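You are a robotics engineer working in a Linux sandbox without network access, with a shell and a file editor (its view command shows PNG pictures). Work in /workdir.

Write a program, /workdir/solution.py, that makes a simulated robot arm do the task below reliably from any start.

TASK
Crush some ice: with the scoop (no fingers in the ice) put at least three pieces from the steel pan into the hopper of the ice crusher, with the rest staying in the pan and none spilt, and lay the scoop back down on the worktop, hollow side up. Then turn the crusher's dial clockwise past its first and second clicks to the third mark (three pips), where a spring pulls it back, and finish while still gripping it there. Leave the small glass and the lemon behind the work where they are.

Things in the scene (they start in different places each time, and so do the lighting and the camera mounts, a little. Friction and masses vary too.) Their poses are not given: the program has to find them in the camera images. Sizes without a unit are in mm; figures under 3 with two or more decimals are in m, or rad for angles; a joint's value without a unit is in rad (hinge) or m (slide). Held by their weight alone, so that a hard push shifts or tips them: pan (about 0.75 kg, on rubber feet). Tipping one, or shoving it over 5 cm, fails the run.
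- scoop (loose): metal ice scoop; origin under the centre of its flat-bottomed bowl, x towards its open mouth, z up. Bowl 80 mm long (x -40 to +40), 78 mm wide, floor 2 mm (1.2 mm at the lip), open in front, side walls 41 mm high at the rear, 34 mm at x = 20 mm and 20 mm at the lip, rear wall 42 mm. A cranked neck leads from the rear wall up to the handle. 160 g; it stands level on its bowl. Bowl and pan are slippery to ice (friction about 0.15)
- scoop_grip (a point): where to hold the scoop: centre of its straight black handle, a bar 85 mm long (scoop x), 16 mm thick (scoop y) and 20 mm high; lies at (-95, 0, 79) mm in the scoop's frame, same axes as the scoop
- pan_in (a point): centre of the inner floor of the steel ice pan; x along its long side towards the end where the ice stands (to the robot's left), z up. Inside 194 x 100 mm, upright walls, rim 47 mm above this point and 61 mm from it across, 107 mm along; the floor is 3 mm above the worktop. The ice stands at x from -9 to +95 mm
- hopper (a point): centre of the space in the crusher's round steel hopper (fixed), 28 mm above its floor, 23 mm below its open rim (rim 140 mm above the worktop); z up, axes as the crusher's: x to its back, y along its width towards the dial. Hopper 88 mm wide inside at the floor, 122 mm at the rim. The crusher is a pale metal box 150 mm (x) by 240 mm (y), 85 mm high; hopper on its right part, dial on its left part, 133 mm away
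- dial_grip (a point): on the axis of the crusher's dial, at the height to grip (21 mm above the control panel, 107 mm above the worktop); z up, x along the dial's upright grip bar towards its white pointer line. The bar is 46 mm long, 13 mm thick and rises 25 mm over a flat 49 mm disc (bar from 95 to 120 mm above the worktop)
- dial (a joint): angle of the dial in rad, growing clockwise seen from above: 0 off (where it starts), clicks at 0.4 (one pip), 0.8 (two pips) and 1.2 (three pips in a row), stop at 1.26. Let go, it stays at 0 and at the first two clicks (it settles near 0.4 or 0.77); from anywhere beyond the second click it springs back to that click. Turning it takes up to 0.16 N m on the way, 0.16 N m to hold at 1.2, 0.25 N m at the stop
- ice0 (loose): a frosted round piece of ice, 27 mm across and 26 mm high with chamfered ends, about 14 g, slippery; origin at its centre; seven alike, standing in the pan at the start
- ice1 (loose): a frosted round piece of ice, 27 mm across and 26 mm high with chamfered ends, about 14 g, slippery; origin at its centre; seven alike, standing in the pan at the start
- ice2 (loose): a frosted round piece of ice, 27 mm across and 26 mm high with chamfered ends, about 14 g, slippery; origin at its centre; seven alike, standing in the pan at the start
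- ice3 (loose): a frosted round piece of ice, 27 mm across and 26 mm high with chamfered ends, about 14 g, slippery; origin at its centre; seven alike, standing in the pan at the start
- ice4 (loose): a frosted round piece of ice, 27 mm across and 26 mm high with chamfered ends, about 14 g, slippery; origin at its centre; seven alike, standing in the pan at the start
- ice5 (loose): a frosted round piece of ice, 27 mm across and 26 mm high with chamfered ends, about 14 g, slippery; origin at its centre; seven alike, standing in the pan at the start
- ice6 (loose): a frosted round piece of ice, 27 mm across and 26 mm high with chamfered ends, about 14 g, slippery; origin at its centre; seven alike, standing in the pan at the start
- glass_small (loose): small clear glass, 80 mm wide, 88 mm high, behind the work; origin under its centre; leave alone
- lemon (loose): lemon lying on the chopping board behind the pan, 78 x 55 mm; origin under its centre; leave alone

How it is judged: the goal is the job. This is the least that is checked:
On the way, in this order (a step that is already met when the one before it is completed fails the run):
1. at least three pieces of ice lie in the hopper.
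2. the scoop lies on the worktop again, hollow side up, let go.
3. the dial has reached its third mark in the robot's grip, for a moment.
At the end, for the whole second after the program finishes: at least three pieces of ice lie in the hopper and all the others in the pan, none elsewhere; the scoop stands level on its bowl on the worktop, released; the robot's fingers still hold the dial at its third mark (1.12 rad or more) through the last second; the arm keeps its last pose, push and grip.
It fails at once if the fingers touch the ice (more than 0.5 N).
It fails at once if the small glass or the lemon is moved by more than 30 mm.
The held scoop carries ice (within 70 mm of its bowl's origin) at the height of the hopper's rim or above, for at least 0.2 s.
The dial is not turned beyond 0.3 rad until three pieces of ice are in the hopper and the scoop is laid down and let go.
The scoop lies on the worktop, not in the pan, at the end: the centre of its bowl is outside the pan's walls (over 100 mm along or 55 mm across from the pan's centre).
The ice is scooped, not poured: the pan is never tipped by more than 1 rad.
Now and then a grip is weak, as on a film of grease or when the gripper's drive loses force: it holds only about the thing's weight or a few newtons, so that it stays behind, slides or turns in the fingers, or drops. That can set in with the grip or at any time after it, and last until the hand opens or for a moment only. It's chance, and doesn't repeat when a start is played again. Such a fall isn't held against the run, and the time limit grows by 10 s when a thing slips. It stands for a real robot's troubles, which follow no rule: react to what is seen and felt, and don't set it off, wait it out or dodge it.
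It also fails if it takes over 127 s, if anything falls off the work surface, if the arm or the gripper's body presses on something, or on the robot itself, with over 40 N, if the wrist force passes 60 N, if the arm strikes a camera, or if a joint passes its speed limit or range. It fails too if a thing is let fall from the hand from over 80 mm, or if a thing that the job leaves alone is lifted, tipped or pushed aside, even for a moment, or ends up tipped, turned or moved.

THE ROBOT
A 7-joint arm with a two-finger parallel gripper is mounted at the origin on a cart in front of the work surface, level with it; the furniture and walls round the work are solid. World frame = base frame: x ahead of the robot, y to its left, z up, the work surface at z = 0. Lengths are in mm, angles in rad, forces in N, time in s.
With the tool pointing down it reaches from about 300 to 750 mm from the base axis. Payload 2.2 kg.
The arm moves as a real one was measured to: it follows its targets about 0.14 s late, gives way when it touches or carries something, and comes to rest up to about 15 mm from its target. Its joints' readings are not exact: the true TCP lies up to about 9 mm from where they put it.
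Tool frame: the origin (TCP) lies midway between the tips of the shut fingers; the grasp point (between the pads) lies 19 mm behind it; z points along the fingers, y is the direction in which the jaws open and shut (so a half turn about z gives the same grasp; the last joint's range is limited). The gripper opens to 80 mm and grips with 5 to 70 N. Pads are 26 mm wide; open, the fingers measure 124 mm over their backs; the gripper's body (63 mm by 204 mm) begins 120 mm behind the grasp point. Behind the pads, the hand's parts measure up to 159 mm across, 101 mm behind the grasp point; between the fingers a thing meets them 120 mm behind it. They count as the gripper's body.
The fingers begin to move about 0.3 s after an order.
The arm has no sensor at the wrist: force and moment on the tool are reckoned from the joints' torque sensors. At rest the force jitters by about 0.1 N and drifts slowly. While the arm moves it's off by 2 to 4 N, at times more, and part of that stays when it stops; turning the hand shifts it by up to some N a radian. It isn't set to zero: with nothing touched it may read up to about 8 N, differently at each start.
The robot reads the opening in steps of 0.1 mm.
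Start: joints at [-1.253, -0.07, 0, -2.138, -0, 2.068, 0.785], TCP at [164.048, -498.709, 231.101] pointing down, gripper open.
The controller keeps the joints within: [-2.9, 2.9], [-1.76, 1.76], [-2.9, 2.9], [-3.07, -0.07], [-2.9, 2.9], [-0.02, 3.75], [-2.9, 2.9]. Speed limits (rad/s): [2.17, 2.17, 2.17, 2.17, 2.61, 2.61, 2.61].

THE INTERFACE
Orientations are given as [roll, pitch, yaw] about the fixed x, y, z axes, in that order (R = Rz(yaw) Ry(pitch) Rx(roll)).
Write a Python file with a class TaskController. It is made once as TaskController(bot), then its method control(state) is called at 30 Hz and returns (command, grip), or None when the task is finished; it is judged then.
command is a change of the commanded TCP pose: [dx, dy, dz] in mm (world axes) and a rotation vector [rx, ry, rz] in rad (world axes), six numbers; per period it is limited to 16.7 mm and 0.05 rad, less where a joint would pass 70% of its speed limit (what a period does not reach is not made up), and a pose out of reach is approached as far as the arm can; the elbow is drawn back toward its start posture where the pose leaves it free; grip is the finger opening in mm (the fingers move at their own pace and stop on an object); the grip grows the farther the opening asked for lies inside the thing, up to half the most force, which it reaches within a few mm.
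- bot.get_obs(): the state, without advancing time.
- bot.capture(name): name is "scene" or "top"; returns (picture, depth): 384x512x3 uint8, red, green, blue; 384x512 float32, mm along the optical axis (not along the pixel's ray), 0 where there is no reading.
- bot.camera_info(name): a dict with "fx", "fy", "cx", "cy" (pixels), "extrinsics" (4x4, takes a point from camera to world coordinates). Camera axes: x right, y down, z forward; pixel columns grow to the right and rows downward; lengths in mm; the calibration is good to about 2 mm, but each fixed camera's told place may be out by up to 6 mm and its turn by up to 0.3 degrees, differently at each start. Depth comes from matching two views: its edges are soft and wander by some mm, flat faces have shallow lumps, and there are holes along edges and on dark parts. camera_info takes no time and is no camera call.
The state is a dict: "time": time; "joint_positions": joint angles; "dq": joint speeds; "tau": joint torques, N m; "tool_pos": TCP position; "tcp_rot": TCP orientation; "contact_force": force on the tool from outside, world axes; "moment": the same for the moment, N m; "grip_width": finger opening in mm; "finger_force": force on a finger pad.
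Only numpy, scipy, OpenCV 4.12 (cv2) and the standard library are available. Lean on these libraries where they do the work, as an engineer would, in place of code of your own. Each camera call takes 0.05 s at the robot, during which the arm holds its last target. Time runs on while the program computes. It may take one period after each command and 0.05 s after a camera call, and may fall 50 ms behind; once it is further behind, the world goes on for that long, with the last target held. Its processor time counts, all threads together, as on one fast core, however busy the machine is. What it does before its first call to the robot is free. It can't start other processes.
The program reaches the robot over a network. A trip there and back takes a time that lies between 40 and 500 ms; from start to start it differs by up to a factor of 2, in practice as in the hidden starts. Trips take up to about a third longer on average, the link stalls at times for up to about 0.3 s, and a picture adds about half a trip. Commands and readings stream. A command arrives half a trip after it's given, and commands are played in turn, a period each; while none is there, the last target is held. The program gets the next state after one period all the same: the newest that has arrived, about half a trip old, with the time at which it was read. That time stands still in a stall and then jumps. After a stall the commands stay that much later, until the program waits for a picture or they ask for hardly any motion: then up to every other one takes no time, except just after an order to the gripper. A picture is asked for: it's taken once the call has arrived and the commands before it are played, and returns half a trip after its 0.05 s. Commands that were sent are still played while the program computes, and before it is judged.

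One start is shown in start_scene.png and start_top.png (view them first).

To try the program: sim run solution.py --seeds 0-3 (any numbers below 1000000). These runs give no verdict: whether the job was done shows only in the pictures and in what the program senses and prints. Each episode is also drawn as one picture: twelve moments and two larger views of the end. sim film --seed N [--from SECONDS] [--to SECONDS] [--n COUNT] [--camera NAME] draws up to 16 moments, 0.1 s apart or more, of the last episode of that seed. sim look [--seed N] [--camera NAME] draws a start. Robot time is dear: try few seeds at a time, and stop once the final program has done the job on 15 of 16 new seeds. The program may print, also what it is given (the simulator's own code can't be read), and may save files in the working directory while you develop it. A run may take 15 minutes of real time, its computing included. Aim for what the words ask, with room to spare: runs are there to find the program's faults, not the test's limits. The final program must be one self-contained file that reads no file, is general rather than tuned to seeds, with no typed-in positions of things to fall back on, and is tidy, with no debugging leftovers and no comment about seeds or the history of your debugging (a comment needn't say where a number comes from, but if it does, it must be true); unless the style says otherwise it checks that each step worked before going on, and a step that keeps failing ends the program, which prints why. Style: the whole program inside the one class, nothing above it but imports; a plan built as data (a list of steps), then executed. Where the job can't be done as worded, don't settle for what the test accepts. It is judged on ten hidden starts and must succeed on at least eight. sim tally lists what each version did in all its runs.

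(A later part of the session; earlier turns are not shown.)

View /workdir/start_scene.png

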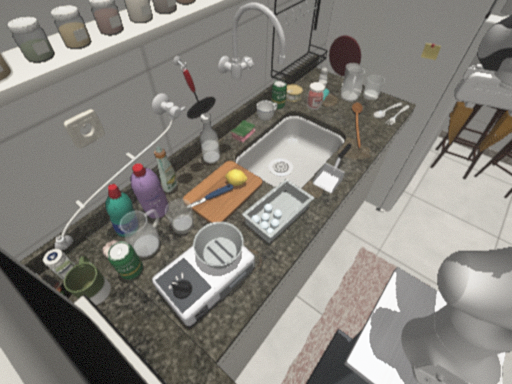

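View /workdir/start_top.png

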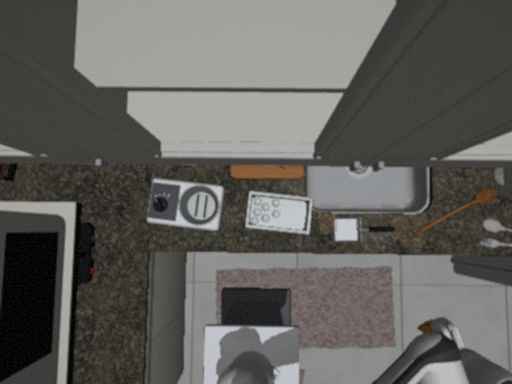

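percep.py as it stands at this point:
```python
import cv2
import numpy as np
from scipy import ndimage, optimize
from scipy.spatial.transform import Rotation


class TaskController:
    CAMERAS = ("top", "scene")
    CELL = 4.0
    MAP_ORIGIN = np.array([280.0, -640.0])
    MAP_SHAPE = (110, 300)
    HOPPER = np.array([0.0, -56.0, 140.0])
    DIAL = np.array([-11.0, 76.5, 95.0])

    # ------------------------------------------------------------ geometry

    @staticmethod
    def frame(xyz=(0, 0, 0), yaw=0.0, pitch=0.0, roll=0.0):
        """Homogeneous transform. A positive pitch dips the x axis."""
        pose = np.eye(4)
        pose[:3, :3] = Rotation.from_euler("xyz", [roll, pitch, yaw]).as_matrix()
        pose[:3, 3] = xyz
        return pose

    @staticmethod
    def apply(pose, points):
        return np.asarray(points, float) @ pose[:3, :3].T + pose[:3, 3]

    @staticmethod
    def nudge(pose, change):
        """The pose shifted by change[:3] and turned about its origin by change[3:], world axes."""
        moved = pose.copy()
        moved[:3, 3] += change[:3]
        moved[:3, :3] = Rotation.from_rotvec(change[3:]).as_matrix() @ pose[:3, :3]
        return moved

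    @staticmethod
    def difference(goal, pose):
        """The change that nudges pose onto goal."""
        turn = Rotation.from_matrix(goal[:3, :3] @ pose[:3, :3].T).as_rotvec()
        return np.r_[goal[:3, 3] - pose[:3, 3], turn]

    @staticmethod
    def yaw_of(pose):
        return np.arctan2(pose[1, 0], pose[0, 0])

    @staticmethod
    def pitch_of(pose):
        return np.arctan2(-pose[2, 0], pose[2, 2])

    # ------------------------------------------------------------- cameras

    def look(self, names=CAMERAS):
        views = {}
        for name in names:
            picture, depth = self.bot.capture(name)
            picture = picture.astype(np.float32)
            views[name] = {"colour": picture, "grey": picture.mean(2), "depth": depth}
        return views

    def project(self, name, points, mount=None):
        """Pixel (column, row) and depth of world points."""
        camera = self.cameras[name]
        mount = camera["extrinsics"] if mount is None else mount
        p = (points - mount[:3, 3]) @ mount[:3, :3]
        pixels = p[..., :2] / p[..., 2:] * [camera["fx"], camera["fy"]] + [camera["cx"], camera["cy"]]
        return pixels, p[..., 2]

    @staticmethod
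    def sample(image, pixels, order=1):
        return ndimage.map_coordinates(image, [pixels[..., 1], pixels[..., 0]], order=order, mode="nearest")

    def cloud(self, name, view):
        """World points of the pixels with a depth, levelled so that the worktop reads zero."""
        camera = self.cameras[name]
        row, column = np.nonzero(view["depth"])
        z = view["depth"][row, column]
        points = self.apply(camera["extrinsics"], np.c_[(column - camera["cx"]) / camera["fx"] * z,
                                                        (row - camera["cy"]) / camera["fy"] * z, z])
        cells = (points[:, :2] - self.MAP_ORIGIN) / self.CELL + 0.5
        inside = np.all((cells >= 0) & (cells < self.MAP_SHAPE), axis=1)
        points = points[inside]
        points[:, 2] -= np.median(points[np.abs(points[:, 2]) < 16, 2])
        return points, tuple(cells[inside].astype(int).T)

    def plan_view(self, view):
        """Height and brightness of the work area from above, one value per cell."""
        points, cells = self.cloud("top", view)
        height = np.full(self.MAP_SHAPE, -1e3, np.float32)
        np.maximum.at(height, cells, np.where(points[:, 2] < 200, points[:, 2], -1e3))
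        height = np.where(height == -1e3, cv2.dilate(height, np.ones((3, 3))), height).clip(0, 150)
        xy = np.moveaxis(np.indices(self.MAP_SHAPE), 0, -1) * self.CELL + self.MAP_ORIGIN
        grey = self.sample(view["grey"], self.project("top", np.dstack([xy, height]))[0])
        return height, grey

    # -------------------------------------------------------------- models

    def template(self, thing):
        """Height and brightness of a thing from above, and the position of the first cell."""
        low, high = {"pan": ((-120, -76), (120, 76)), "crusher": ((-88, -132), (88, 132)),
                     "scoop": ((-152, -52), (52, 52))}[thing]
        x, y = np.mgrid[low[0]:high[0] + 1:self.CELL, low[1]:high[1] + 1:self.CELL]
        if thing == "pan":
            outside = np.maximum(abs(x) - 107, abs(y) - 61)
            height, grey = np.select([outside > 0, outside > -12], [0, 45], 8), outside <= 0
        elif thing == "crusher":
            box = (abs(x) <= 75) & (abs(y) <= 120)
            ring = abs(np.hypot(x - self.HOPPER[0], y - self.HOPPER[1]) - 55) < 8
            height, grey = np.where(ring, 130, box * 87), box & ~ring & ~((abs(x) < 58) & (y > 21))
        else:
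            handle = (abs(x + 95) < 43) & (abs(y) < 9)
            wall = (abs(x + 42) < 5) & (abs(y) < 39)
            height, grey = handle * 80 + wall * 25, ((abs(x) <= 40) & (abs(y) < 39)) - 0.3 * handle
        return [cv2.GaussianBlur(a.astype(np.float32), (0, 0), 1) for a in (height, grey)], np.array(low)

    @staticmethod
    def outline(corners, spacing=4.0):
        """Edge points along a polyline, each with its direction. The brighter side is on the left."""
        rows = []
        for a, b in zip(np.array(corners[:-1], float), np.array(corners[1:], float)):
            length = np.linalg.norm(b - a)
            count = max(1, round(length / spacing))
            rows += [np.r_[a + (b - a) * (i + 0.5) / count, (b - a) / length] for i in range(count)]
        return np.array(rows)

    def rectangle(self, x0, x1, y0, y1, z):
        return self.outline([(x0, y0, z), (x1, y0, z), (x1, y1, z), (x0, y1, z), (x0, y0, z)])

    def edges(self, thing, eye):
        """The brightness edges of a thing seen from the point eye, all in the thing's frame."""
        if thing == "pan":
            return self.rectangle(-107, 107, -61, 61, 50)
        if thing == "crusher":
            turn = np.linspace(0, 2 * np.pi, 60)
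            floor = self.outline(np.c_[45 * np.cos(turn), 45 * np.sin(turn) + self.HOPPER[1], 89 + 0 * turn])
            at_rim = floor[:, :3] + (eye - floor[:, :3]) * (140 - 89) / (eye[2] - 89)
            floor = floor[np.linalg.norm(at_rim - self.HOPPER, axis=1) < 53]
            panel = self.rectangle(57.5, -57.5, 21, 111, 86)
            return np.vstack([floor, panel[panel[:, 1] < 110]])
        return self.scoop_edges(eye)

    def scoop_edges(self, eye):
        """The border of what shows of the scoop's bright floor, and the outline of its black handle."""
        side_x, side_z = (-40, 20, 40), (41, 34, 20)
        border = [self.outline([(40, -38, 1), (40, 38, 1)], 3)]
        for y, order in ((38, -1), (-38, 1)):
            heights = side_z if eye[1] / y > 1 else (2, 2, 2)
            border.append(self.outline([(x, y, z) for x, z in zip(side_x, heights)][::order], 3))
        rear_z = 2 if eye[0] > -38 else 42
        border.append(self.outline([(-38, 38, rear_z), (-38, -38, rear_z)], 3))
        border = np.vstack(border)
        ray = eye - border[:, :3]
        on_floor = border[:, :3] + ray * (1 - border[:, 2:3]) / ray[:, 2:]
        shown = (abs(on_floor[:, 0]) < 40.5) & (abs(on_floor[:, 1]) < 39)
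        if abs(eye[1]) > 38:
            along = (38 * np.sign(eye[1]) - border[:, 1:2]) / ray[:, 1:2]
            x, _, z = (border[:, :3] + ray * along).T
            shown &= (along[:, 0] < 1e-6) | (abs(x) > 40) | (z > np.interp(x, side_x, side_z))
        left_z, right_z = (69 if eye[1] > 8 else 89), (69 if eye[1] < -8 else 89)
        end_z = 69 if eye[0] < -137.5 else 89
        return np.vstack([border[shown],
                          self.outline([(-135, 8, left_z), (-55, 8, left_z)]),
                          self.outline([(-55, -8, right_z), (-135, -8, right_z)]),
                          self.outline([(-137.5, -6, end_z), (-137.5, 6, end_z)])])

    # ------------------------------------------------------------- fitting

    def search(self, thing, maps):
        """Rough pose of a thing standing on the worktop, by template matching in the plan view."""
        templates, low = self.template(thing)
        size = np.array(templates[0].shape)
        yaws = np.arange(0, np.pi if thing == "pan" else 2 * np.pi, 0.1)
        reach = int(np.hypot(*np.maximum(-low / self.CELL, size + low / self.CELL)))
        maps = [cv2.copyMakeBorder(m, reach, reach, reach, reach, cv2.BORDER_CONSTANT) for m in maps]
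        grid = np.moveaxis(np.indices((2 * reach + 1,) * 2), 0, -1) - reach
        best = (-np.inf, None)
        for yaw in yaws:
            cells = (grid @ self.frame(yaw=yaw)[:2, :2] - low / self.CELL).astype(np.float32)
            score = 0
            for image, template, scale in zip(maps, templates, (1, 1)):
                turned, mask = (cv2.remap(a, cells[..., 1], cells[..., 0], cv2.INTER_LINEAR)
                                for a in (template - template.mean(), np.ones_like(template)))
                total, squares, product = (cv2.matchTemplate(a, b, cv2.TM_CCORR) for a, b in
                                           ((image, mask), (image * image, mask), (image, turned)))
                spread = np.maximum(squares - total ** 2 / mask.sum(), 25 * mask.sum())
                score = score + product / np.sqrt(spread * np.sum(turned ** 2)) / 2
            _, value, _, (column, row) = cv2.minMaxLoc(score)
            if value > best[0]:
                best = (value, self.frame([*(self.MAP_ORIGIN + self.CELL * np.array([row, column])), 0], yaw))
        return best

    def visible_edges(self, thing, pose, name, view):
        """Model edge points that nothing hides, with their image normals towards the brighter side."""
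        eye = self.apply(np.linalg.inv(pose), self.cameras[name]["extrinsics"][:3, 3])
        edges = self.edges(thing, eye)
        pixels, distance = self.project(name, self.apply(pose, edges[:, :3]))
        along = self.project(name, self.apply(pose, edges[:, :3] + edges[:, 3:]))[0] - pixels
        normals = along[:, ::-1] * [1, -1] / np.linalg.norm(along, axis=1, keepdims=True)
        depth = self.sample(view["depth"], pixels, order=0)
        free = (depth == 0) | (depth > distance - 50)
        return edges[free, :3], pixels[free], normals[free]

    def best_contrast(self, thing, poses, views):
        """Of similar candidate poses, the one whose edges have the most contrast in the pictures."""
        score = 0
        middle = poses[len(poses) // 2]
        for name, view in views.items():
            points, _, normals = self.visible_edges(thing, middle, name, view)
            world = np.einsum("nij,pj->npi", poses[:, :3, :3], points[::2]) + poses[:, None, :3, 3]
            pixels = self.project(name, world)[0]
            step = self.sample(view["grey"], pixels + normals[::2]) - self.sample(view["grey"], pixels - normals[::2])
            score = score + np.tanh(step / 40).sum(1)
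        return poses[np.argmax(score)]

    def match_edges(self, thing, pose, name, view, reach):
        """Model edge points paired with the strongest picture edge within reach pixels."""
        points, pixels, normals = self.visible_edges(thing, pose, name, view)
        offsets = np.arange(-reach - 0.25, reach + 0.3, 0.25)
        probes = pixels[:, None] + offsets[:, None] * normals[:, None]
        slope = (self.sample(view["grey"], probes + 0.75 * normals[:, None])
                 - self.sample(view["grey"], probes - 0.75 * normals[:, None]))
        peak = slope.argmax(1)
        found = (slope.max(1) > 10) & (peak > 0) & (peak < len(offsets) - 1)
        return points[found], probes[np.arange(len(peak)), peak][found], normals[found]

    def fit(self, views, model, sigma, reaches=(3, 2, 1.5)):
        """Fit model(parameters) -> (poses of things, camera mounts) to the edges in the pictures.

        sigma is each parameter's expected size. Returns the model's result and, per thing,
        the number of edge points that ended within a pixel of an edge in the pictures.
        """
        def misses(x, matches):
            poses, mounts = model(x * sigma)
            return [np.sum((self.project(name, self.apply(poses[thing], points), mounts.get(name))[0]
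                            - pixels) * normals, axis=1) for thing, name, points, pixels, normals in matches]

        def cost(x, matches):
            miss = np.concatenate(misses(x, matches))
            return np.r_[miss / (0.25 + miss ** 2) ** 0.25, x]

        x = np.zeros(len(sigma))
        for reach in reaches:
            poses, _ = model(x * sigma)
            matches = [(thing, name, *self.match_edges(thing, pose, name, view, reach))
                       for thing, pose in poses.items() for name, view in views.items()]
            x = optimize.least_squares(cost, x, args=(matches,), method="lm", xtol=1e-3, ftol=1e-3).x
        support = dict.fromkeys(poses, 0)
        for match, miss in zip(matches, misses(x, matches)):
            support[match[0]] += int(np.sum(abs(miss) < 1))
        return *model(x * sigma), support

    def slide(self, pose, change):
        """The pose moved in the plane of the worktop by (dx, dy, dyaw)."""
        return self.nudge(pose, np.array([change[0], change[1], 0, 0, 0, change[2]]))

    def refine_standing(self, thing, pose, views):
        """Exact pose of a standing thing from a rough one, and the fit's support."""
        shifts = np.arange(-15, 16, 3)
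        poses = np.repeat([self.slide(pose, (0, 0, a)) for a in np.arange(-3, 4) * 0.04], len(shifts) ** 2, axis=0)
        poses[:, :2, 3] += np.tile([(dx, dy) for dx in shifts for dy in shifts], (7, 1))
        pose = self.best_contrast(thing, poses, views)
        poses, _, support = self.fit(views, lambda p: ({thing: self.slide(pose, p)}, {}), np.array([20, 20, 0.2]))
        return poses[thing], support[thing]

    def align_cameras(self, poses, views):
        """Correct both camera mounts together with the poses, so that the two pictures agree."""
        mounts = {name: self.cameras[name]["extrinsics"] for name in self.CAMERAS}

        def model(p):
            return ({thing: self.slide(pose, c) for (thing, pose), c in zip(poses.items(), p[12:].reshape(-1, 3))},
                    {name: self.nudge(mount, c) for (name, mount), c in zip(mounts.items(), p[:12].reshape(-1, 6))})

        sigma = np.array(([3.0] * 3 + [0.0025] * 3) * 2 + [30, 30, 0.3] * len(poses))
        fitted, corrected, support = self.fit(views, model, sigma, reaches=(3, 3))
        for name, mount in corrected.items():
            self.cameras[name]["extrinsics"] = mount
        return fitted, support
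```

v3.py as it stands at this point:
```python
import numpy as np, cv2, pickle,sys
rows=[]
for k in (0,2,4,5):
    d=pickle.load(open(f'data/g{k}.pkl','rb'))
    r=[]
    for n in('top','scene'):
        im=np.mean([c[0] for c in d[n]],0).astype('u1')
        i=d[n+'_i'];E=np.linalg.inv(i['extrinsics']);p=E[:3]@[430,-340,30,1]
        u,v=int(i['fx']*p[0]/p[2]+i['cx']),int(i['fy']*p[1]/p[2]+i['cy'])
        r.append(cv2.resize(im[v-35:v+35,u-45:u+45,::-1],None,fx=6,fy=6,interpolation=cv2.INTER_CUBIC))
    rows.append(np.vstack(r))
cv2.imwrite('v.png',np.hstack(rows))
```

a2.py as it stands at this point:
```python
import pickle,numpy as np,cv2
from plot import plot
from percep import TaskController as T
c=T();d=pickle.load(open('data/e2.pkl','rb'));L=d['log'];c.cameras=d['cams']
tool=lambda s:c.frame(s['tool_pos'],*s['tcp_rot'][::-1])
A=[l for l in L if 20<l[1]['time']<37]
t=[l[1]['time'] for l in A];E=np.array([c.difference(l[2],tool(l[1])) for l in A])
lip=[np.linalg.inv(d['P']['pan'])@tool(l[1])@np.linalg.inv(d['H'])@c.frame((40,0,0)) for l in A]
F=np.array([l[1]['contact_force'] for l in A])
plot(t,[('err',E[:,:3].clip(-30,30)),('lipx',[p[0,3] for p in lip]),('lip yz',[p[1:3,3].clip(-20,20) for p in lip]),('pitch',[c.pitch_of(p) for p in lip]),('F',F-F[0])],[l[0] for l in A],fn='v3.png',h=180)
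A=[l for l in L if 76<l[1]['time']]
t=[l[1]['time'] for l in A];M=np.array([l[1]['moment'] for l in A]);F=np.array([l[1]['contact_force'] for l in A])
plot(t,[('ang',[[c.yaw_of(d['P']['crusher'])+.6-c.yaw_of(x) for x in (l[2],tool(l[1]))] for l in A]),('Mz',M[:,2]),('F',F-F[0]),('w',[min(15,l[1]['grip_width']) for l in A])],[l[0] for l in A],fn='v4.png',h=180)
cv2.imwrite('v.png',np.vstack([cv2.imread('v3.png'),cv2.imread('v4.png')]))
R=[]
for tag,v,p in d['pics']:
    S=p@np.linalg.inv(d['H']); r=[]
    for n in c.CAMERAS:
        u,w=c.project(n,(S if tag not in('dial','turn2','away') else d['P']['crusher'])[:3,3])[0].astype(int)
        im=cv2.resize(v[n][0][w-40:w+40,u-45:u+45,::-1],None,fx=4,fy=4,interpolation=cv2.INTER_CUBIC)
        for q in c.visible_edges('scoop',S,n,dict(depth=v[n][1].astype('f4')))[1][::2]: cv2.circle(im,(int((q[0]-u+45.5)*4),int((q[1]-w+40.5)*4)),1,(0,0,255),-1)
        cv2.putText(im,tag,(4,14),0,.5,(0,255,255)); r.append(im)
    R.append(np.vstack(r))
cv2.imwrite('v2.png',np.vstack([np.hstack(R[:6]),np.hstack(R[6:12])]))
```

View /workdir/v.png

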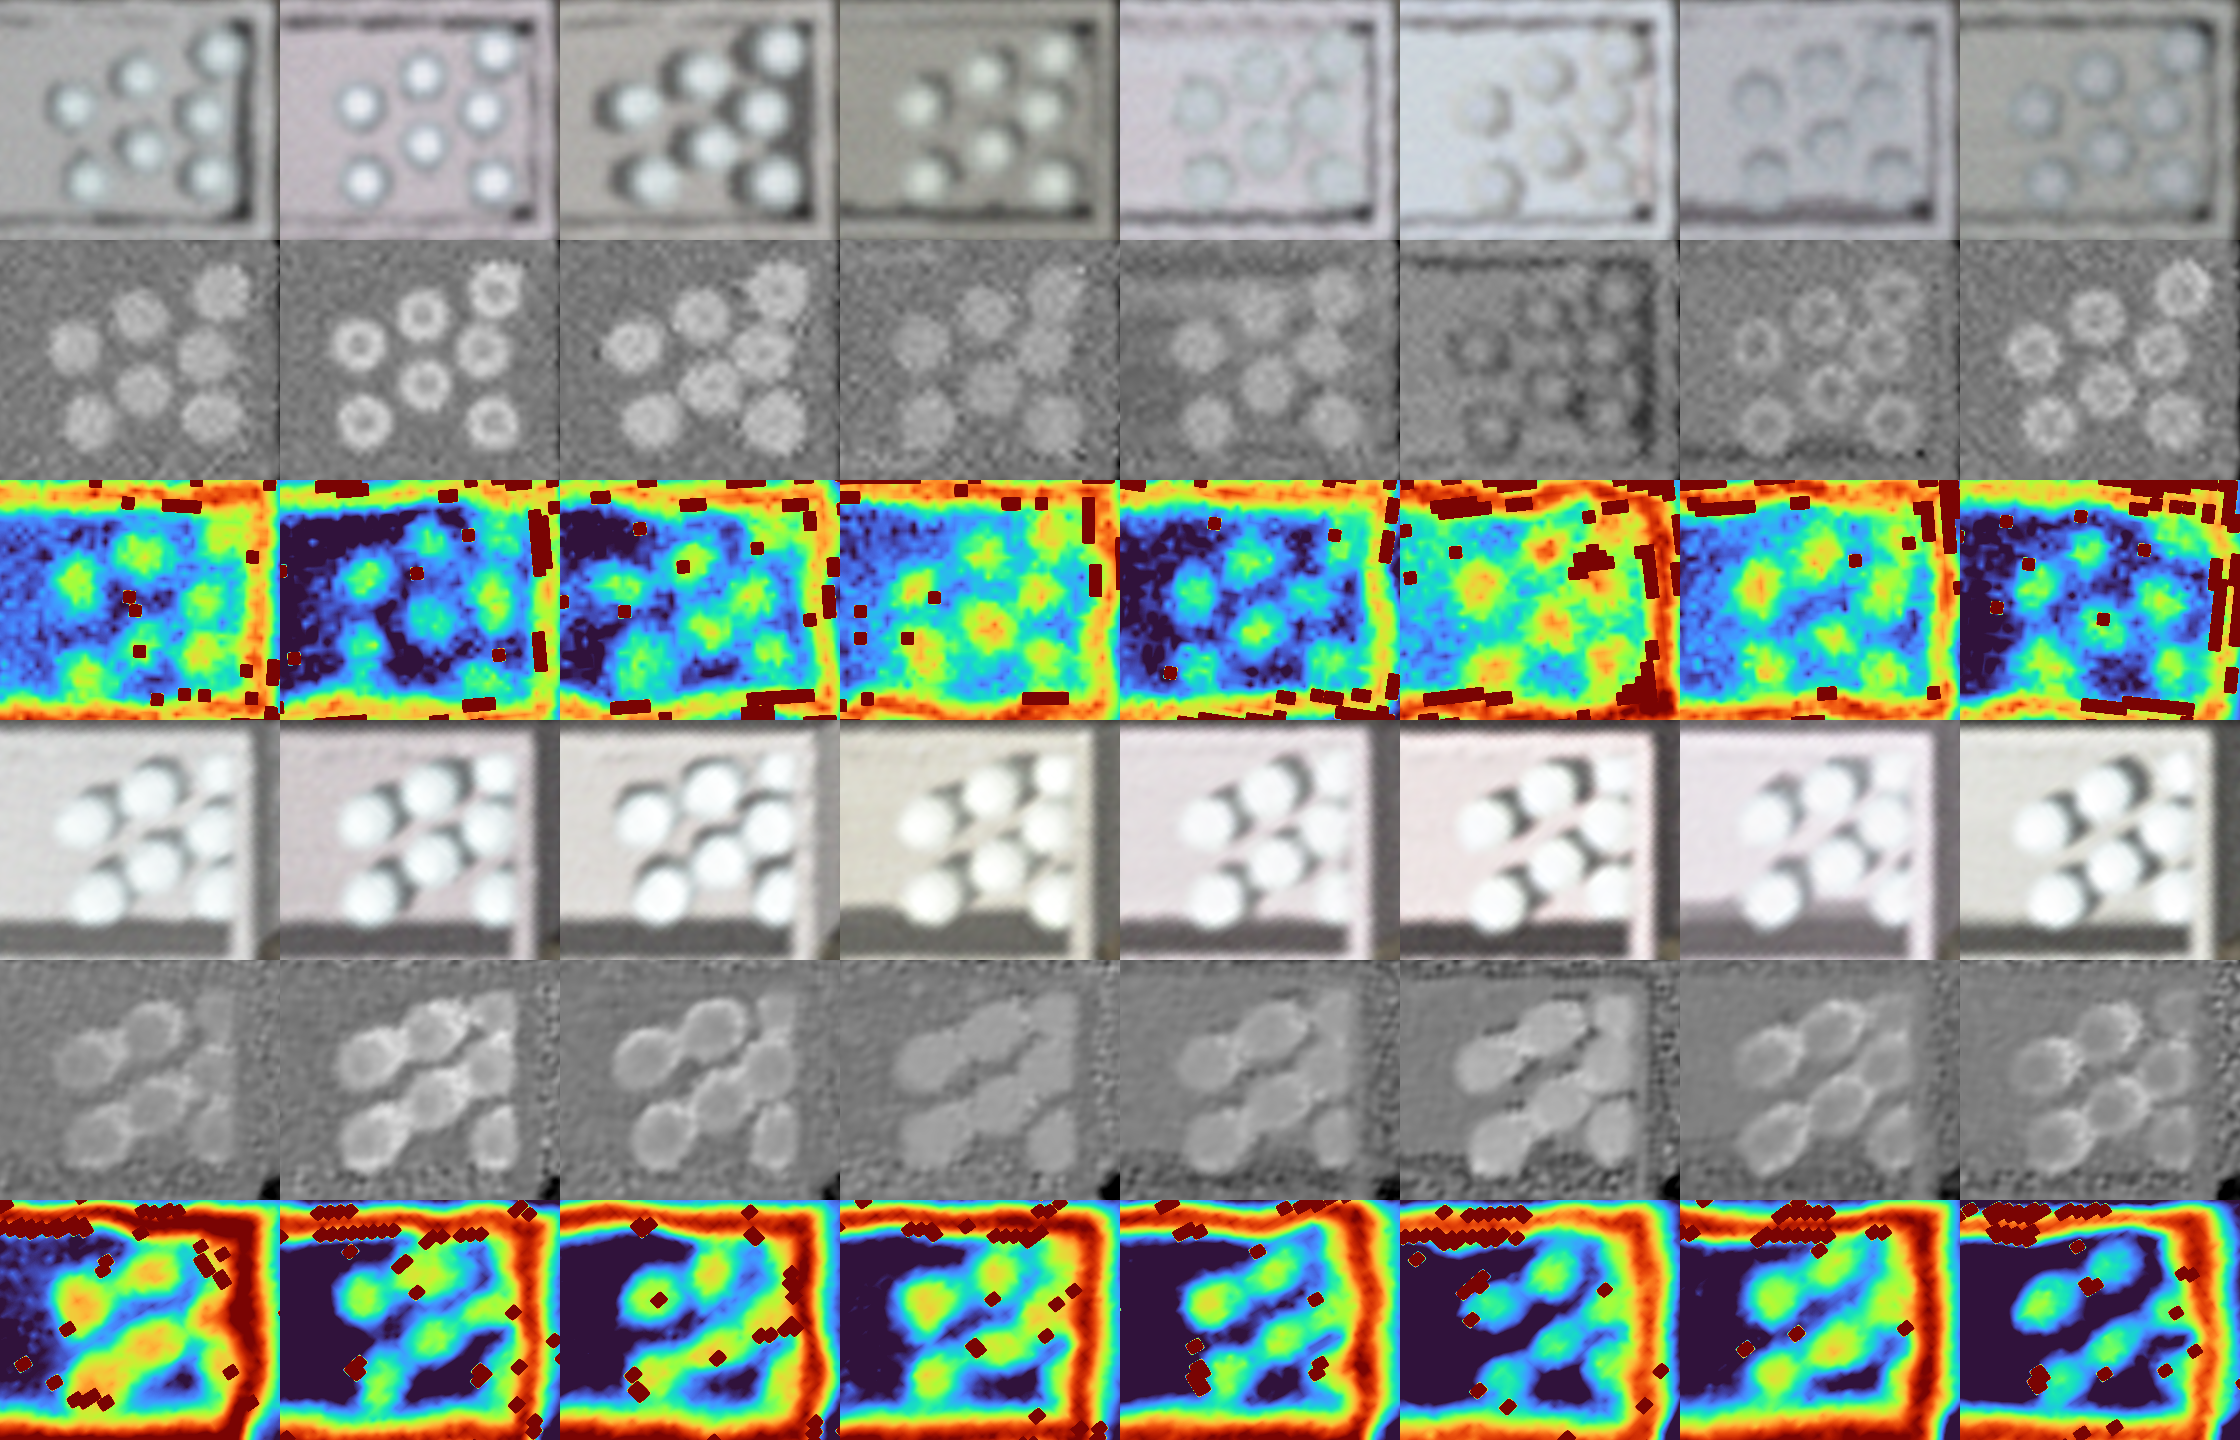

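```bash
cd /workdir; cat > s2d.py <<'E'
import numpy as np,sys
from multiprocessing import Pool
def sim(args):
    name,path,scr=args
    rng=np.random.default_rng(0);N=60
    P=np.array([(8,7),(13,-31),(42,22),(43,-14),(78,35),(72,5),(76,-30)],float)+rng.uniform(-2,2,(N,7,2))
    if scr: P[...,1]*=-1
    off=rng.normal(0,2.5,(N,2)); S=np.tile([-20.,0],(N,1)); path=np.array(path,float)
    seg=np.r_[0,np.cumsum(np.linalg.norm(np.diff(path,axis=0),axis=1))]; n=int(seg[-1]*60); k=4.;Fm=np.zeros(N)
    lipF=rng.uniform(.15,.4,(N,1))
    for i in range(n+800):
        s=min(i/60,seg[-1]); g=np.array([np.interp(s,seg,path[:,0]),np.interp(s,seg,path[:,1])])+off
        D=P[:,:,None]-P[:,None]; d=np.linalg.norm(D,axis=-1)+np.eye(7)*99
        F=(k*np.maximum(27-d,0)[...,None]*D/d[...,None]).sum(2)
        F[...,0]-=k*np.maximum(P[...,0]-83.5,0); F[...,1]-=k*np.sign(P[...,1])*np.maximum(abs(P[...,1])-36.5,0)
        Q=P-S[:,None]; G=np.zeros_like(P)
        for w in(-38,38):
            D=np.stack([np.maximum(Q[...,0]+1,0),Q[...,1]-w],-1); d=np.linalg.norm(D,axis=-1)+1e-9
            G+=k*np.maximum(14.5-d,0)[...,None]*D/d[...,None]
        G[...,0]+=np.minimum(k*np.maximum(12.3-Q[...,0],0),np.where(Q[...,0]>8,lipF,.04))*(abs(Q[...,1])<40)
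        G[...,0]+=k*np.maximum(-64-Q[...,0],0)
        F+=G; f=np.linalg.norm(F,axis=-1,keepdims=True)+1e-9
        P+=.055*F*np.maximum(1-.02/f,0)
        A=.28*(g-S)-G.sum(1); A[:,1]-=k*np.sign(S[:,1])*np.maximum(abs(S[:,1])-11,0); A[:,0]-=k*np.maximum(S[:,0]-97,0)
        a=np.linalg.norm(A,axis=1,keepdims=True)+1e-9; S+=.05*A*np.maximum(1-1.5/a,0)
        Fm=np.maximum(Fm,G[...,0].sum(1))
    c=((P[...,0]<S[:,None,0]-2)&(abs(P[...,1]-S[:,None,1])<30)).sum(1)
    return '%-14s %d n=%s lip=%.0f±%.0f F=%.1f'%(name,scr,np.bincount(c,minlength=8),S[:,0].mean(),S[:,0].std(),Fm.mean())
st={'straight':[(-20,0),(88,0)],
'hug-':[(-20,0),(-15,-18),(88,-18)],
'hug+':[(-20,0),(-15,18),(88,18)],
'zig-+':[(-20,0),(-15,-18),(50,-18),(62,20),(88,20)],
'zig-+-':[(-20,0),(-15,-18),(55,-18),(65,20),(76,20),(84,-20),(88,-20)],
'zig-0':[(-20,0),(-15,-18),(30,-18),(45,0),(88,0)],
'zig4':[(-20,0),(-15,-18),(60,-18),(68,22),(76,-22),(84,22),(88,-22),(88,0)],
'zig5':[(-20,0),(-15,-18),(45,-18),(55,22),(65,-22),(75,22),(85,-22),(92,22),(92,0)],
'zigback':[(-20,0),(-15,-18),(75,-18),(55,22),(85,22),(62,-22),(90,-22)],
}
with Pool(4) as p:
    for r in p.imap(sim,[(a,b,s) for a,b in st.items() for s in(0,1)]): print(r)
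E
OMP_NUM_THREADS=1 python3 s2d.py
```

```text
straight       0 n=[ 0  0  0 10 48  2  0  0] lip=74±3 F=2.9
straight       1 n=[ 0  0  0  7 51  2  0  0] lip=74±2 F=2.8
hug-           0 n=[ 0  0  0  0 59  0  1  0] lip=76±2 F=1.9
hug-           1 n=[ 0  0  0  3 57  0  0  0] lip=76±1 F=1.9
hug+           0 n=[ 0  0  0  3 57  0  0  0] lip=76±1 F=1.9
hug+           1 n=[ 0  0  0  0 60  0  0  0] lip=76±1 F=1.9
zig-+          0 n=[ 0  0  0 13 47  0  0  0] lip=76±1 F=2.0
zig-+          1 n=[ 0  0  0  0 47 12  1  0] lip=76±2 F=2.0
zig-+-         0 n=[ 0  0  0  1 59  0  0  0] lip=76±1 F=3.1
zig-+-         1 n=[ 0  0  0  0 37 23  0  0] lip=78±2 F=3.2
zig-0          0 n=[ 0  0  0 10 44  6  0  0] lip=74±3 F=2.7
zig-0          1 n=[ 0  0  0 13 47  0  0  0] lip=71±1 F=3.2
zig4           0 n=[ 0  0  0  0 47  1  0 12] lip=79±4 F=3.5
zig4           1 n=[ 0  0  0  0 52  1  0  7] lip=78±4 F=4.5
zig5           0 n=[ 0  0  0  0 31  3  5 21] lip=84±6 F=5.1
zig5           1 n=[ 0  0  0  0  3  8  2 47] lip=88±4 F=3.7
zigback        0 n=[ 0  0  0  0 59  0  1  0] lip=78±2 F=2.1
zigback        1 n=[ 0  0  0  0 57  0  3  0] lip=77±3 F=2.2
```

```bash
cd /workdir; cat > solution.py <<'E'
import cv2
import numpy as np
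from scipy import ndimage, optimize
from scipy.spatial.transform import Rotation


class TaskController:
    """Scoop ice from the pan into the crusher, lay the scoop down and hold the dial at its third mark.

    Things are found roughly in a height map, then exactly by fitting their edges in both cameras.
    Poses are 4x4 transforms in mm. The "hand" frame is the tool frame turned half round its x axis,
    so that its z points up like that of the things. Steps are generators that yield once per period.
    """

    class StepFailed(Exception):
        """A step did not work. The message says why."""

    class Slipped(StepFailed):
        """The scoop is no longer firmly in the fingers."""

    PERIOD = 1 / 30
    LAG = 0.85                      # s, until an order shows in the readings
    CAMERAS = ("top", "scene")
    CELL = 4.0                      # the height map covers the arm's reach over the worktop
    MAP_ORIGIN = np.array([280.0, -640.0])
    MAP_SHAPE = (110, 300)
    EDGE_BLEED = 0.12               # pixels by which a bright face seems to overlap a dark one

    HOPPER = np.array([0.0, -56.0, 140.0])   # centre of the rim, in the crusher's frame
    DIAL = np.array([-11.0, 76.5, 86.0])     # dial axis on the panel, in the crusher's frame
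    DIAL_OFF_YAW = 0.6              # direction of the dial's bar when off, in the crusher's frame
    SECOND_CLICK = 0.77
    DIAL_GOAL = 1.25                # turn of the hand: the pads yield, so the dial ends a little short of it
    SCOOP_GRIP = np.array([-95.0, 0.0, 79.0])
    LIP = np.array([40.0, 0.0, 0.0])
    LEAN = -0.25                    # the hand leans away from the bowl, which keeps it in view
    PAN_FLOOR = 3.0
    PIECE_VOLUME = 14000.0
    PIECES_WANTED = 3
    OPEN = 70.0

    # ---------------------------------------------------------------- plan

    def __init__(self, bot):
        cv2.setNumThreads(1)
        self.bot = bot
        self.cameras = {name: dict(bot.camera_info(name)) for name in self.CAMERAS}
        self.state = None
        self.opening = self.OPEN
        self.holding = False
        self.pieces_in_hopper = 0
        self.dial_angle = 0.0
        # name, action, step to go back to when it fails, tries allowed
        self.plan = [
            ("survey", self.survey, "survey", 3),
            ("pick up scoop", self.pick_up_scoop, "pick up scoop", 4),
            ("fill scoop", self.fill_scoop, "fill scoop", 3),
            ("pour", self.pour, "fill scoop", 3),
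            ("lay scoop down", self.lay_scoop_down, "pick up scoop", 3),
            ("grip dial", self.grip_dial, "grip dial", 3),
            ("turn dial", self.turn_dial, "grip dial", 4),
        ]
        self.run = self.execute()

    def control(self, state):
        if self.state is None:
            self.state = state
            self.goal = self.commanded = self.hand()
            self.recent_goals = [self.goal]
            self.offset = np.zeros(6)
        self.elapsed = min(state["time"] - self.state["time"], 2 * self.PERIOD)
        self.state = state
        target = next(self.run, None)
        if target is None:
            return None
        command = self.difference(target, self.commanded)
        command /= max(1, np.linalg.norm(command[:3]) / 14, np.linalg.norm(command[3:]) / 0.045)
        self.commanded = self.nudge(self.commanded, command)
        return command, self.opening

    def execute(self):
        names = [step[0] for step in self.plan]
        failures = dict.fromkeys(names, 0)
        index = 0
        while index < len(self.plan):
            name, action, go_back_to, tries = self.plan[index]
            try:
                yield from action()
                index += 1
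            except self.StepFailed as reason:
                failures[name] += 1
                print(f"{self.state['time']:.1f} s: '{name}' failed: {reason}")
                if failures[name] == tries:
                    print(f"Giving up: '{name}' failed {tries} times.")
                    return
                index = names.index("pick up scoop" if isinstance(reason, self.Slipped) else go_back_to)
        print(f"{self.state['time']:.1f} s: done, with about {self.pieces_in_hopper} pieces in the hopper.")

    def require(self, condition, reason):
        if not condition:
            raise self.StepFailed(reason)

    # --------------------------------------------------------------- steps

    def survey(self):
        """Find the pan, the crusher and the scoop, and bring the two cameras into agreement."""
        yield from self.pause(self.PERIOD)
        views = self.look()
        maps = self.plan_view(views["top"])
        poses = {}
        for thing in ("pan", "crusher", "scoop"):
            likeness, rough = self.search(thing, maps)
            self.require(likeness > 0.55, f"the {thing} was not found")
            poses[thing] = self.refine_standing(thing, rough, {"top": views["top"]})[0]
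        poses, support = self.align_cameras(poses, views)
        self.require(min(support.values()) > 120, f"the models do not fit the pictures: {support}")
        self.pan, self.crusher, self.scoop = poses["pan"], poses["crusher"], poses["scoop"]
        self.rest = self.scoop
        self.empty_hopper = views["top"]["depth"]

    def pick_up_scoop(self):
        grasp = self.scoop @ self.frame(self.SCOOP_GRIP, pitch=self.LEAN) @ self.frame((0, 0, -17))
        yield from self.move(self.raised(grasp, 55))
        yield from self.settle(5)
        yield from self.move(grasp, speed=60)
        yield from self.settle(3)
        yield from self.close_fingers()
        self.require(12 < self.state["grip_width"] < 17, "the fingers did not close on the handle")
        self.in_hand = np.linalg.inv(self.hand()) @ self.scoop
        self.holding = True
        self.offset[2] += 6
        yield from self.move(self.raised(self.goal, 65), speed=70)
        yield from self.settle(8)
        self.check_scoop()

    def fill_scoop(self):
        """Dip the lip in behind the ice and push along one side wall, so that no piece jams outside the bowl."""
        def lip(x, y, z, pitch):
            return self.pan @ self.frame((x, y, z + self.PAN_FLOOR), pitch=pitch)

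        yield from self.move_lip(lip(5, 0, 72, -0.1))
        yield from self.settle(5)
        self.check_scoop()
        yield from self.move_lip(lip(-17, 0, 58, 0.55), turn_rate=0.5)
        yield from self.settle(3)
        yield from self.move_lip(lip(-17, 0, 12, 0.55), speed=35)
        yield from self.settle(3)
        self.require(self.lip_in_pan()[2] < 25, "the scoop did not get into the pan")
        contact = self.TURN_ONLY
        yield from self.move_lip(lip(-15, -10, -4, 0.5), speed=30, correct=contact)
        yield from self.move_lip(lip(15, -17, -5, 0.14), turn_rate=0.25, correct=contact)
        for side in (-17, 17, -17):
            if side > 0 or self.lip_in_pan()[0] > 30:
                yield from self.move_lip(lip(self.lip_in_pan()[0] - 2, side, -5, 0.14), speed=40, correct=contact)
            yield from self.move_lip(lip(90, side, -5, 0.14), speed=35, correct=contact)
            yield from self.pause(self.LAG, contact)
            reached, across, _ = self.lip_in_pan()
            if reached > 70:
                break
        yield from self.move_lip(lip(reached + 2, across / 2, 18, -0.14), turn_rate=0.25, correct=contact)
        yield from self.move_lip(lip(50, 0, 75, -0.27), speed=55, correct=contact)
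        yield from self.settle(8)
        self.check_scoop()

    def pour(self):
        """Carry the ice mouth up to the hopper, tip it in, return over the resting place and count."""
        rim = self.apply(self.crusher, self.HOPPER)
        yaw = np.arctan2(*(rim - self.pan[:3, 3])[1::-1])

        def lip(x, z, pitch):
            return self.frame(rim, yaw) @ self.frame((x, 0, z), pitch=pitch)

        yield from self.move_lip(self.pan @ self.frame((60, 0, rim[2] + 40), pitch=-0.27), speed=110)
        yield from self.move_lip(lip(-10, 36, -0.22), speed=110)
        yield from self.settle(5)
        self.check_scoop()
        yield from self.move_lip(lip(-10, 14, 0.08), turn_rate=0.4)
        yield from self.move_lip(lip(-10, 6, 0.45), turn_rate=0.22)
        yield from self.pause(self.LAG)
        yield from self.move_lip(lip(-25, 35, 0.1), turn_rate=0.4)
        yield from self.move_lip(self.pan @ self.frame((0, 0, rim[2]), pitch=0), speed=180)
        yield from self.move_lip(self.raised(self.rest @ self.frame(self.LIP), 70), speed=180)
        yield from self.settle(8)
        views = self.check_scoop()
        self.pieces_in_hopper = self.count_hopper(views["top"])
        self.require(self.pieces_in_hopper >= self.PIECES_WANTED,
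                     f"only {self.pieces_in_hopper} pieces are in the hopper")

    def lay_scoop_down(self):
        place = self.rest @ self.frame(self.LIP)
        yield from self.move_lip(self.raised(place, 14), speed=70)
        yield from self.settle(4)
        yield from self.move_lip(self.raised(place, -6), speed=25, correct=self.TURN_ONLY)
        yield from self.pause(self.LAG, self.TURN_ONLY)
        yield from self.release()
        yield from self.move(self.raised(self.goal, 130), speed=130)
        yield from self.pause(0.3)
        _, support = self.refine_standing("scoop", self.rest, self.look())
        self.require(support > 80, "the scoop does not stand where it was put")

    def dial_pose(self, height, angle):
        return self.crusher @ self.frame(self.DIAL + (0, 0, height), self.DIAL_OFF_YAW - angle)

    def grip_dial(self):
        """Feel for the panel with the open fingers, then close them on the bar just above the disc."""
        if self.opening != self.OPEN:
            yield from self.release()
        self.dial_angle = min(self.dial_angle, self.SECOND_CLICK)
        yield from self.move(self.dial_pose(110, self.dial_angle), speed=240)
        yield from self.move(self.dial_pose(45, self.dial_angle), speed=90)
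        yield from self.settle(4)
        yield from self.move(self.dial_pose(10, self.dial_angle), speed=50)
        yield from self.move(self.dial_pose(-14, self.dial_angle), speed=25, correct=self.TURN_ONLY)
        yield from self.pause(self.LAG, self.TURN_ONLY)
        panel = self.hand()[2, 3] - self.DIAL[2]
        self.require(panel < 14, "the fingers came down on something above the panel")
        yield from self.move(self.dial_pose(panel + 15, self.dial_angle), speed=50, correct=self.TURN_ONLY)
        yield from self.settle(2)
        yield from self.close_fingers()
        self.require(self.dial_is_held(), "the fingers did not close on the dial's bar")

    def dial_is_held(self):
        return 9 < self.state["grip_width"] < 14 and self.state["finger_force"] > 20

    def turn_dial(self):
        """Turn about where the bar has drawn the hand. Had the dial stayed behind, it would spread the fingers."""
        axis = self.hand()[:3, 3]
        self.offset[:2] = 0
        off = self.yaw_of(self.crusher) + self.DIAL_OFF_YAW
        yield from self.move(self.frame(axis, off - self.DIAL_GOAL), turn_rate=0.5, correct=self.TURN_ONLY)
        yield from self.pause(self.LAG + 1, self.TURN_ONLY)
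        self.dial_angle = off - self.yaw_of(self.hand())
        self.require(self.dial_is_held(), "the grip on the dial gave way")
        self.require(self.dial_angle > 1.19, f"the dial only reached {self.dial_angle:.2f} rad")

    # -------------------------------------------------------------- motion

    ALL_AXES = np.ones(6)
    TURN_ONLY = np.array([0, 0, 0, 1, 1, 1])

    def hand(self):
        roll, pitch, yaw = self.state["tcp_rot"]
        return self.frame(self.state["tool_pos"], yaw, pitch, roll - np.pi)

    def lip_in_pan(self):
        return self.apply(np.linalg.inv(self.pan) @ self.hand() @ self.in_hand, self.LIP)

    def tick(self, correct):
        """One period. Sag and sticking joints are integrated away along the axes marked in correct.

        The readings are late, so they are compared with the nearest of the recent goals.
        """
        self.recent_goals = self.recent_goals[-30:] + [self.goal]
        hand = self.hand()
        gaps = (np.array(self.recent_goals) - hand)[:, :3] * [150, 150, 150, 1]
        error = self.difference(self.recent_goals[np.argmin(np.sum(gaps ** 2, axis=(1, 2)))], hand)
        limit = np.repeat([20, 0.08], 3)
        self.offset = np.clip(self.offset + 1.1 * self.elapsed * correct * error.clip(-limit / 2, limit / 2),
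                              -limit, limit)
        yield self.nudge(self.goal, self.offset)
        if self.holding and (self.state["grip_width"] < 10 or self.state["finger_force"] < 15):
            raise self.Slipped("the fingers lost their grip on the scoop")

    def pause(self, seconds, correct=ALL_AXES):
        end = self.bot.get_obs()["time"] + seconds
        while self.state["time"] < end:
            yield from self.tick(correct)

    def settle(self, tolerance):
        """Wait until the hand has arrived within tolerance mm, or for three seconds at most."""
        yield from self.pause(self.LAG)
        end = self.state["time"] + 2.2
        while self.state["time"] < end:
            error = self.difference(self.goal, self.hand())
            if max(np.linalg.norm(error[:3]), 150 * np.linalg.norm(error[3:])) < tolerance:
                return
            yield from self.tick(self.ALL_AXES)

    def move(self, pose, speed=150, turn_rate=0.85, correct=ALL_AXES, point=np.eye(4)):
        """Take a frame fixed in the hand to pose, in a straight line with a smooth start and stop."""
        start, end = (np.r_[p[:3, 3], Rotation.from_matrix(p[:3, :3]).as_euler("ZYX")]
                      for p in (self.goal @ point, pose))
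        way = end - start
        duration = max(np.linalg.norm(way[:3]) / speed, np.linalg.norm(way[3:]) / turn_rate, 0.3)
        for s in np.linspace(0, 1, round(duration / self.PERIOD) + 1)[1:]:
            now = start + way * s * s * (3 - 2 * s)
            self.goal = self.frame(now[:3], *now[3:]) @ np.linalg.inv(point)
            yield from self.tick(correct)

    def move_lip(self, pose, **how):
        yield from self.move(pose, point=self.in_hand @ self.frame(self.LIP), **how)

    def close_fingers(self):
        self.opening = 0.0
        end = self.state["time"] + 2.5
        while self.state["finger_force"] < 30 and self.state["time"] < end:
            yield from self.tick(0)
        yield from self.pause(0.3, 0)

    def release(self):
        self.holding = False
        self.opening = self.OPEN
        end = self.state["time"] + 2.5
        while self.state["grip_width"] < self.OPEN - 10 and self.state["time"] < end:
            yield from self.tick(0)

    # ---------------------------------------------------------- inspection

    def check_scoop(self):
        """See where the held scoop really is, and steer by that from now on. Returns the pictures."""
        views = self.look()
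        self.state = self.bot.get_obs()
        expected = self.hand() @ self.in_hand
        seen = self.track_scoop(expected, views)
        self.in_hand = np.linalg.inv(self.hand()) @ seen
        turn = self.pitch_of(np.linalg.inv(expected) @ seen)
        if abs(turn) > 0.15:
            raise self.Slipped(f"the scoop turned by {turn:.2f} rad in the fingers")
        return views

    def track_scoop(self, expected, views):
        def moved(pose, shift, pitch):
            return pose @ self.frame(self.SCOOP_GRIP + shift, pitch=pitch) @ self.frame(-self.SCOOP_GRIP)

        changes = [(slide, pitch) for slide in (0, 15, 30) for pitch in np.arange(-4, 27) * 0.05]
        poses = np.array([moved(expected, 0, pitch) @ self.frame((slide, 0, 0)) for slide, pitch in changes])
        scores = self.depth_agreement(poses, views)
        pose = poses[np.argmax(scores)]
        if self.depth_agreement(expected[None], views)[0] > scores.max() - 0.35:
            pose = expected
        steps = np.arange(-12, 13, 3)
        shifts = np.array([(x, y, z) for x in steps for y in steps for z in (-6, -3, 0, 3, 6)])
        poses = np.repeat(pose[None], len(shifts), axis=0)
        poses[:, :3, 3] += shifts
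        pose = self.best_contrast("scoop", poses, views)
        fitted, _, support = self.fit(views, lambda p: ({"scoop": moved(pose, p[:3], p[3])}, {}),
                                      np.array([2, 2, 1, 0.008]), reaches=(1.5, 1.5))
        return fitted["scoop"]

    def depth_agreement(self, poses, views):
        """For each pose, how much of the scoop's floor the depth confirms, less how much it sees through."""
        floor = np.array([(x, y, 2) for x in range(-28, 33, 12) for y in range(-27, 28, 9)])
        world = np.einsum("nij,pj->npi", poses[:, :3, :3], floor) + poses[:, None, :3, 3]
        score = 0
        for name, view in views.items():
            pixels, distance = self.project(name, world + (0, 0, self.level(name, view)))
            beyond = self.sample(view["depth"], pixels, order=0) - distance
            score = score + np.mean(np.exp(-(beyond / 10) ** 2) - (beyond > 16), axis=1)
        return score

    def count_hopper(self, view):
        """Pieces in the hopper, from the volume by which it has filled since the survey."""
        x, y = np.mgrid[-50:51:2, -50:51:2]
        inside = np.hypot(x, y) <= 50
        points = self.apply(self.crusher, self.HOPPER + np.c_[x[inside], y[inside], np.full(inside.sum(), -35)])
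        pixels = self.project("top", points)[0]
        before, now = (self.sample(depth, pixels, order=0) for depth in (self.empty_hopper, view["depth"]))
        rise = (before - now)[(before > 0) & (now > 0)]
        self.require(rise.size > inside.sum() / 2 and np.mean(rise > 80) < 0.02, "the hopper cannot be seen")
        return round(float(rise.mean()) * inside.sum() * 4 / self.PIECE_VOLUME)

E
python3 - <<'E'
p=open('percep.py').read()
p=p[p.index('    # ------------------------------------------------------------ geometry'):]
p=p.replace('''    @staticmethod
    def difference''','''    def raised(self, pose, height):
        return self.frame((0, 0, height)) @ pose

    @staticmethod
    def difference''')
a=p.index('    def cloud');b=p.index('    def plan_view')
p=p[:a]+'''    def cloud(self, name, view):
        """World points of the pixels over the work area, and their cells in the height map."""
        camera = self.cameras[name]
        row, column = np.nonzero(view["depth"])
        z = view["depth"][row, column]
        points = self.apply(camera["extrinsics"], np.c_[(column - camera["cx"]) / camera["fx"] * z,
                                                        (row - camera["cy"]) / camera["fy"] * z, z])
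        cells = (points[:, :2] - self.MAP_ORIGIN) / self.CELL + 0.5
        inside = np.all((cells >= 0) & (cells < self.MAP_SHAPE), axis=1)
        return points[inside], tuple(cells[inside].astype(int).T)

    def level(self, name, view):
        """The height at which the depth picture puts the worktop."""
        if "level" not in view:
            heights = self.cloud(name, view)[0][:, 2]
            view["level"] = np.median(heights[abs(heights) < 18])
        return view["level"]

'''+p[b:]
p=p.replace('''        height = np.full(self.MAP_SHAPE''','''        points[:, 2] -= self.level("top", view)
        height = np.full(self.MAP_SHAPE''')
p=p.replace('''            picture = picture.astype(np.float32)
            views[name] = {"colour": picture, "grey": picture.mean(2), "depth": depth}''','''            views[name] = {"grey": picture.mean(2, dtype=np.float32), "depth": depth}''')
p=p.replace('''        return points[found], probes[np.arange(len(peak)), peak][found], normals[found]''','''        pixels = probes[np.arange(len(peak)), peak] + self.EDGE_BLEED * normals
        return points[found], pixels[found], normals[found]''')
p=p.replace("for image, template, scale in zip(maps, templates, (1, 1)):","for image, template in zip(maps, templates):")
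p=p.replace("reaches=(3, 3))","reaches=(4, 3, 2, 1.5))")
open('solution.py','a').write(p)
E
cat > t1.py <<'E'
import numpy as np, cv2, pickle,time
from solution import TaskController as T
np.set_printoptions(suppress=True,linewidth=200,precision=3)
def mk(d):
    class B:
        capture=staticmethod(lambda n:d[n][0]); camera_info=staticmethod(lambda n:d[n+'_i'])
    return T(B)
if __name__=='__main__':
 for bleed in(0,.12,.24):
  T.EDGE_BLEED=bleed;Z=[]
  for k in range(8):
    d=pickle.load(open(f'data/g{k}.pkl','rb'));c=mk(d);c.pause=lambda s:iter(())
    list(c.survey()); Z.append([c.difference(c.cameras[n]['extrinsics'],d[n+'_i']['extrinsics'])[2] for n in T.CAMERAS]+[c.level(n,c.look()[n]) for n in T.CAMERAS])
  print(bleed,np.mean(Z,0),np.std(Z,0))
 T.EDGE_BLEED=.12
 e=pickle.load(open('data/e2.pkl','rb'));c.cameras=e['cams']
 for tag,v,p in e['pics'][:9]:
    views={n:dict(grey=a.mean(2),depth=b.astype('f4')) for n,(a,b) in v.items()}
    S=p@np.linalg.inv(e['H']); t=time.process_time(); Q=c.track_scoop(S,views)
    G=c.frame(c.SCOOP_GRIP); S2=S@G@c.frame(pitch=-.6)@np.linalg.inv(G); Q2=c.track_scoop(S2,views)
    print(tag,c.difference(Q,S),c.depth_agreement(np.array([S,Q,S2]),views),c.difference(Q2,S),time.process_time()-t)
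E
OMP_NUM_THREADS=1 python3 t1.py
```

```text
0 [-3.628 -1.557 -2.348 -3.73 ] [1.826 1.711 3.928 3.627]
0.12 [-0.858 -0.708  0.222 -2.678] [1.792 1.766 3.996 3.543]
Traceback (most recent call last):
  File "/workdir/t1.py", line 13, in <module>
    list(c.survey()); Z.append([c.difference(c.cameras[n]['extrinsics'],d[n+'_i']['extrinsics'])[2] for n in T.CAMERAS]+[c.level(n,c.look()[n]) for n in T.CAMERAS])
    ~~~~^^^^^^^^^^^^
  File "/workdir/solution.py", line 116, in survey
    self.require(min(support.values()) > 120, f"the models do not fit the pictures: {support}")
    ~~~~~~~~~~~~^^^^^^^^^^^^^^^^^^^^^^^^^^^^^^^^^^^^^^^^^^^^^^^^^^^^^^^^^^^^^^^^^^^^^^^^^^^^^^^
  File "/workdir/solution.py", line 101, in require
    raise self.StepFailed(reason)
solution.TaskController.StepFailed: the models do not fit the pictures: {'pan': 243, 'crusher': 180, 'scoop': 117}
```

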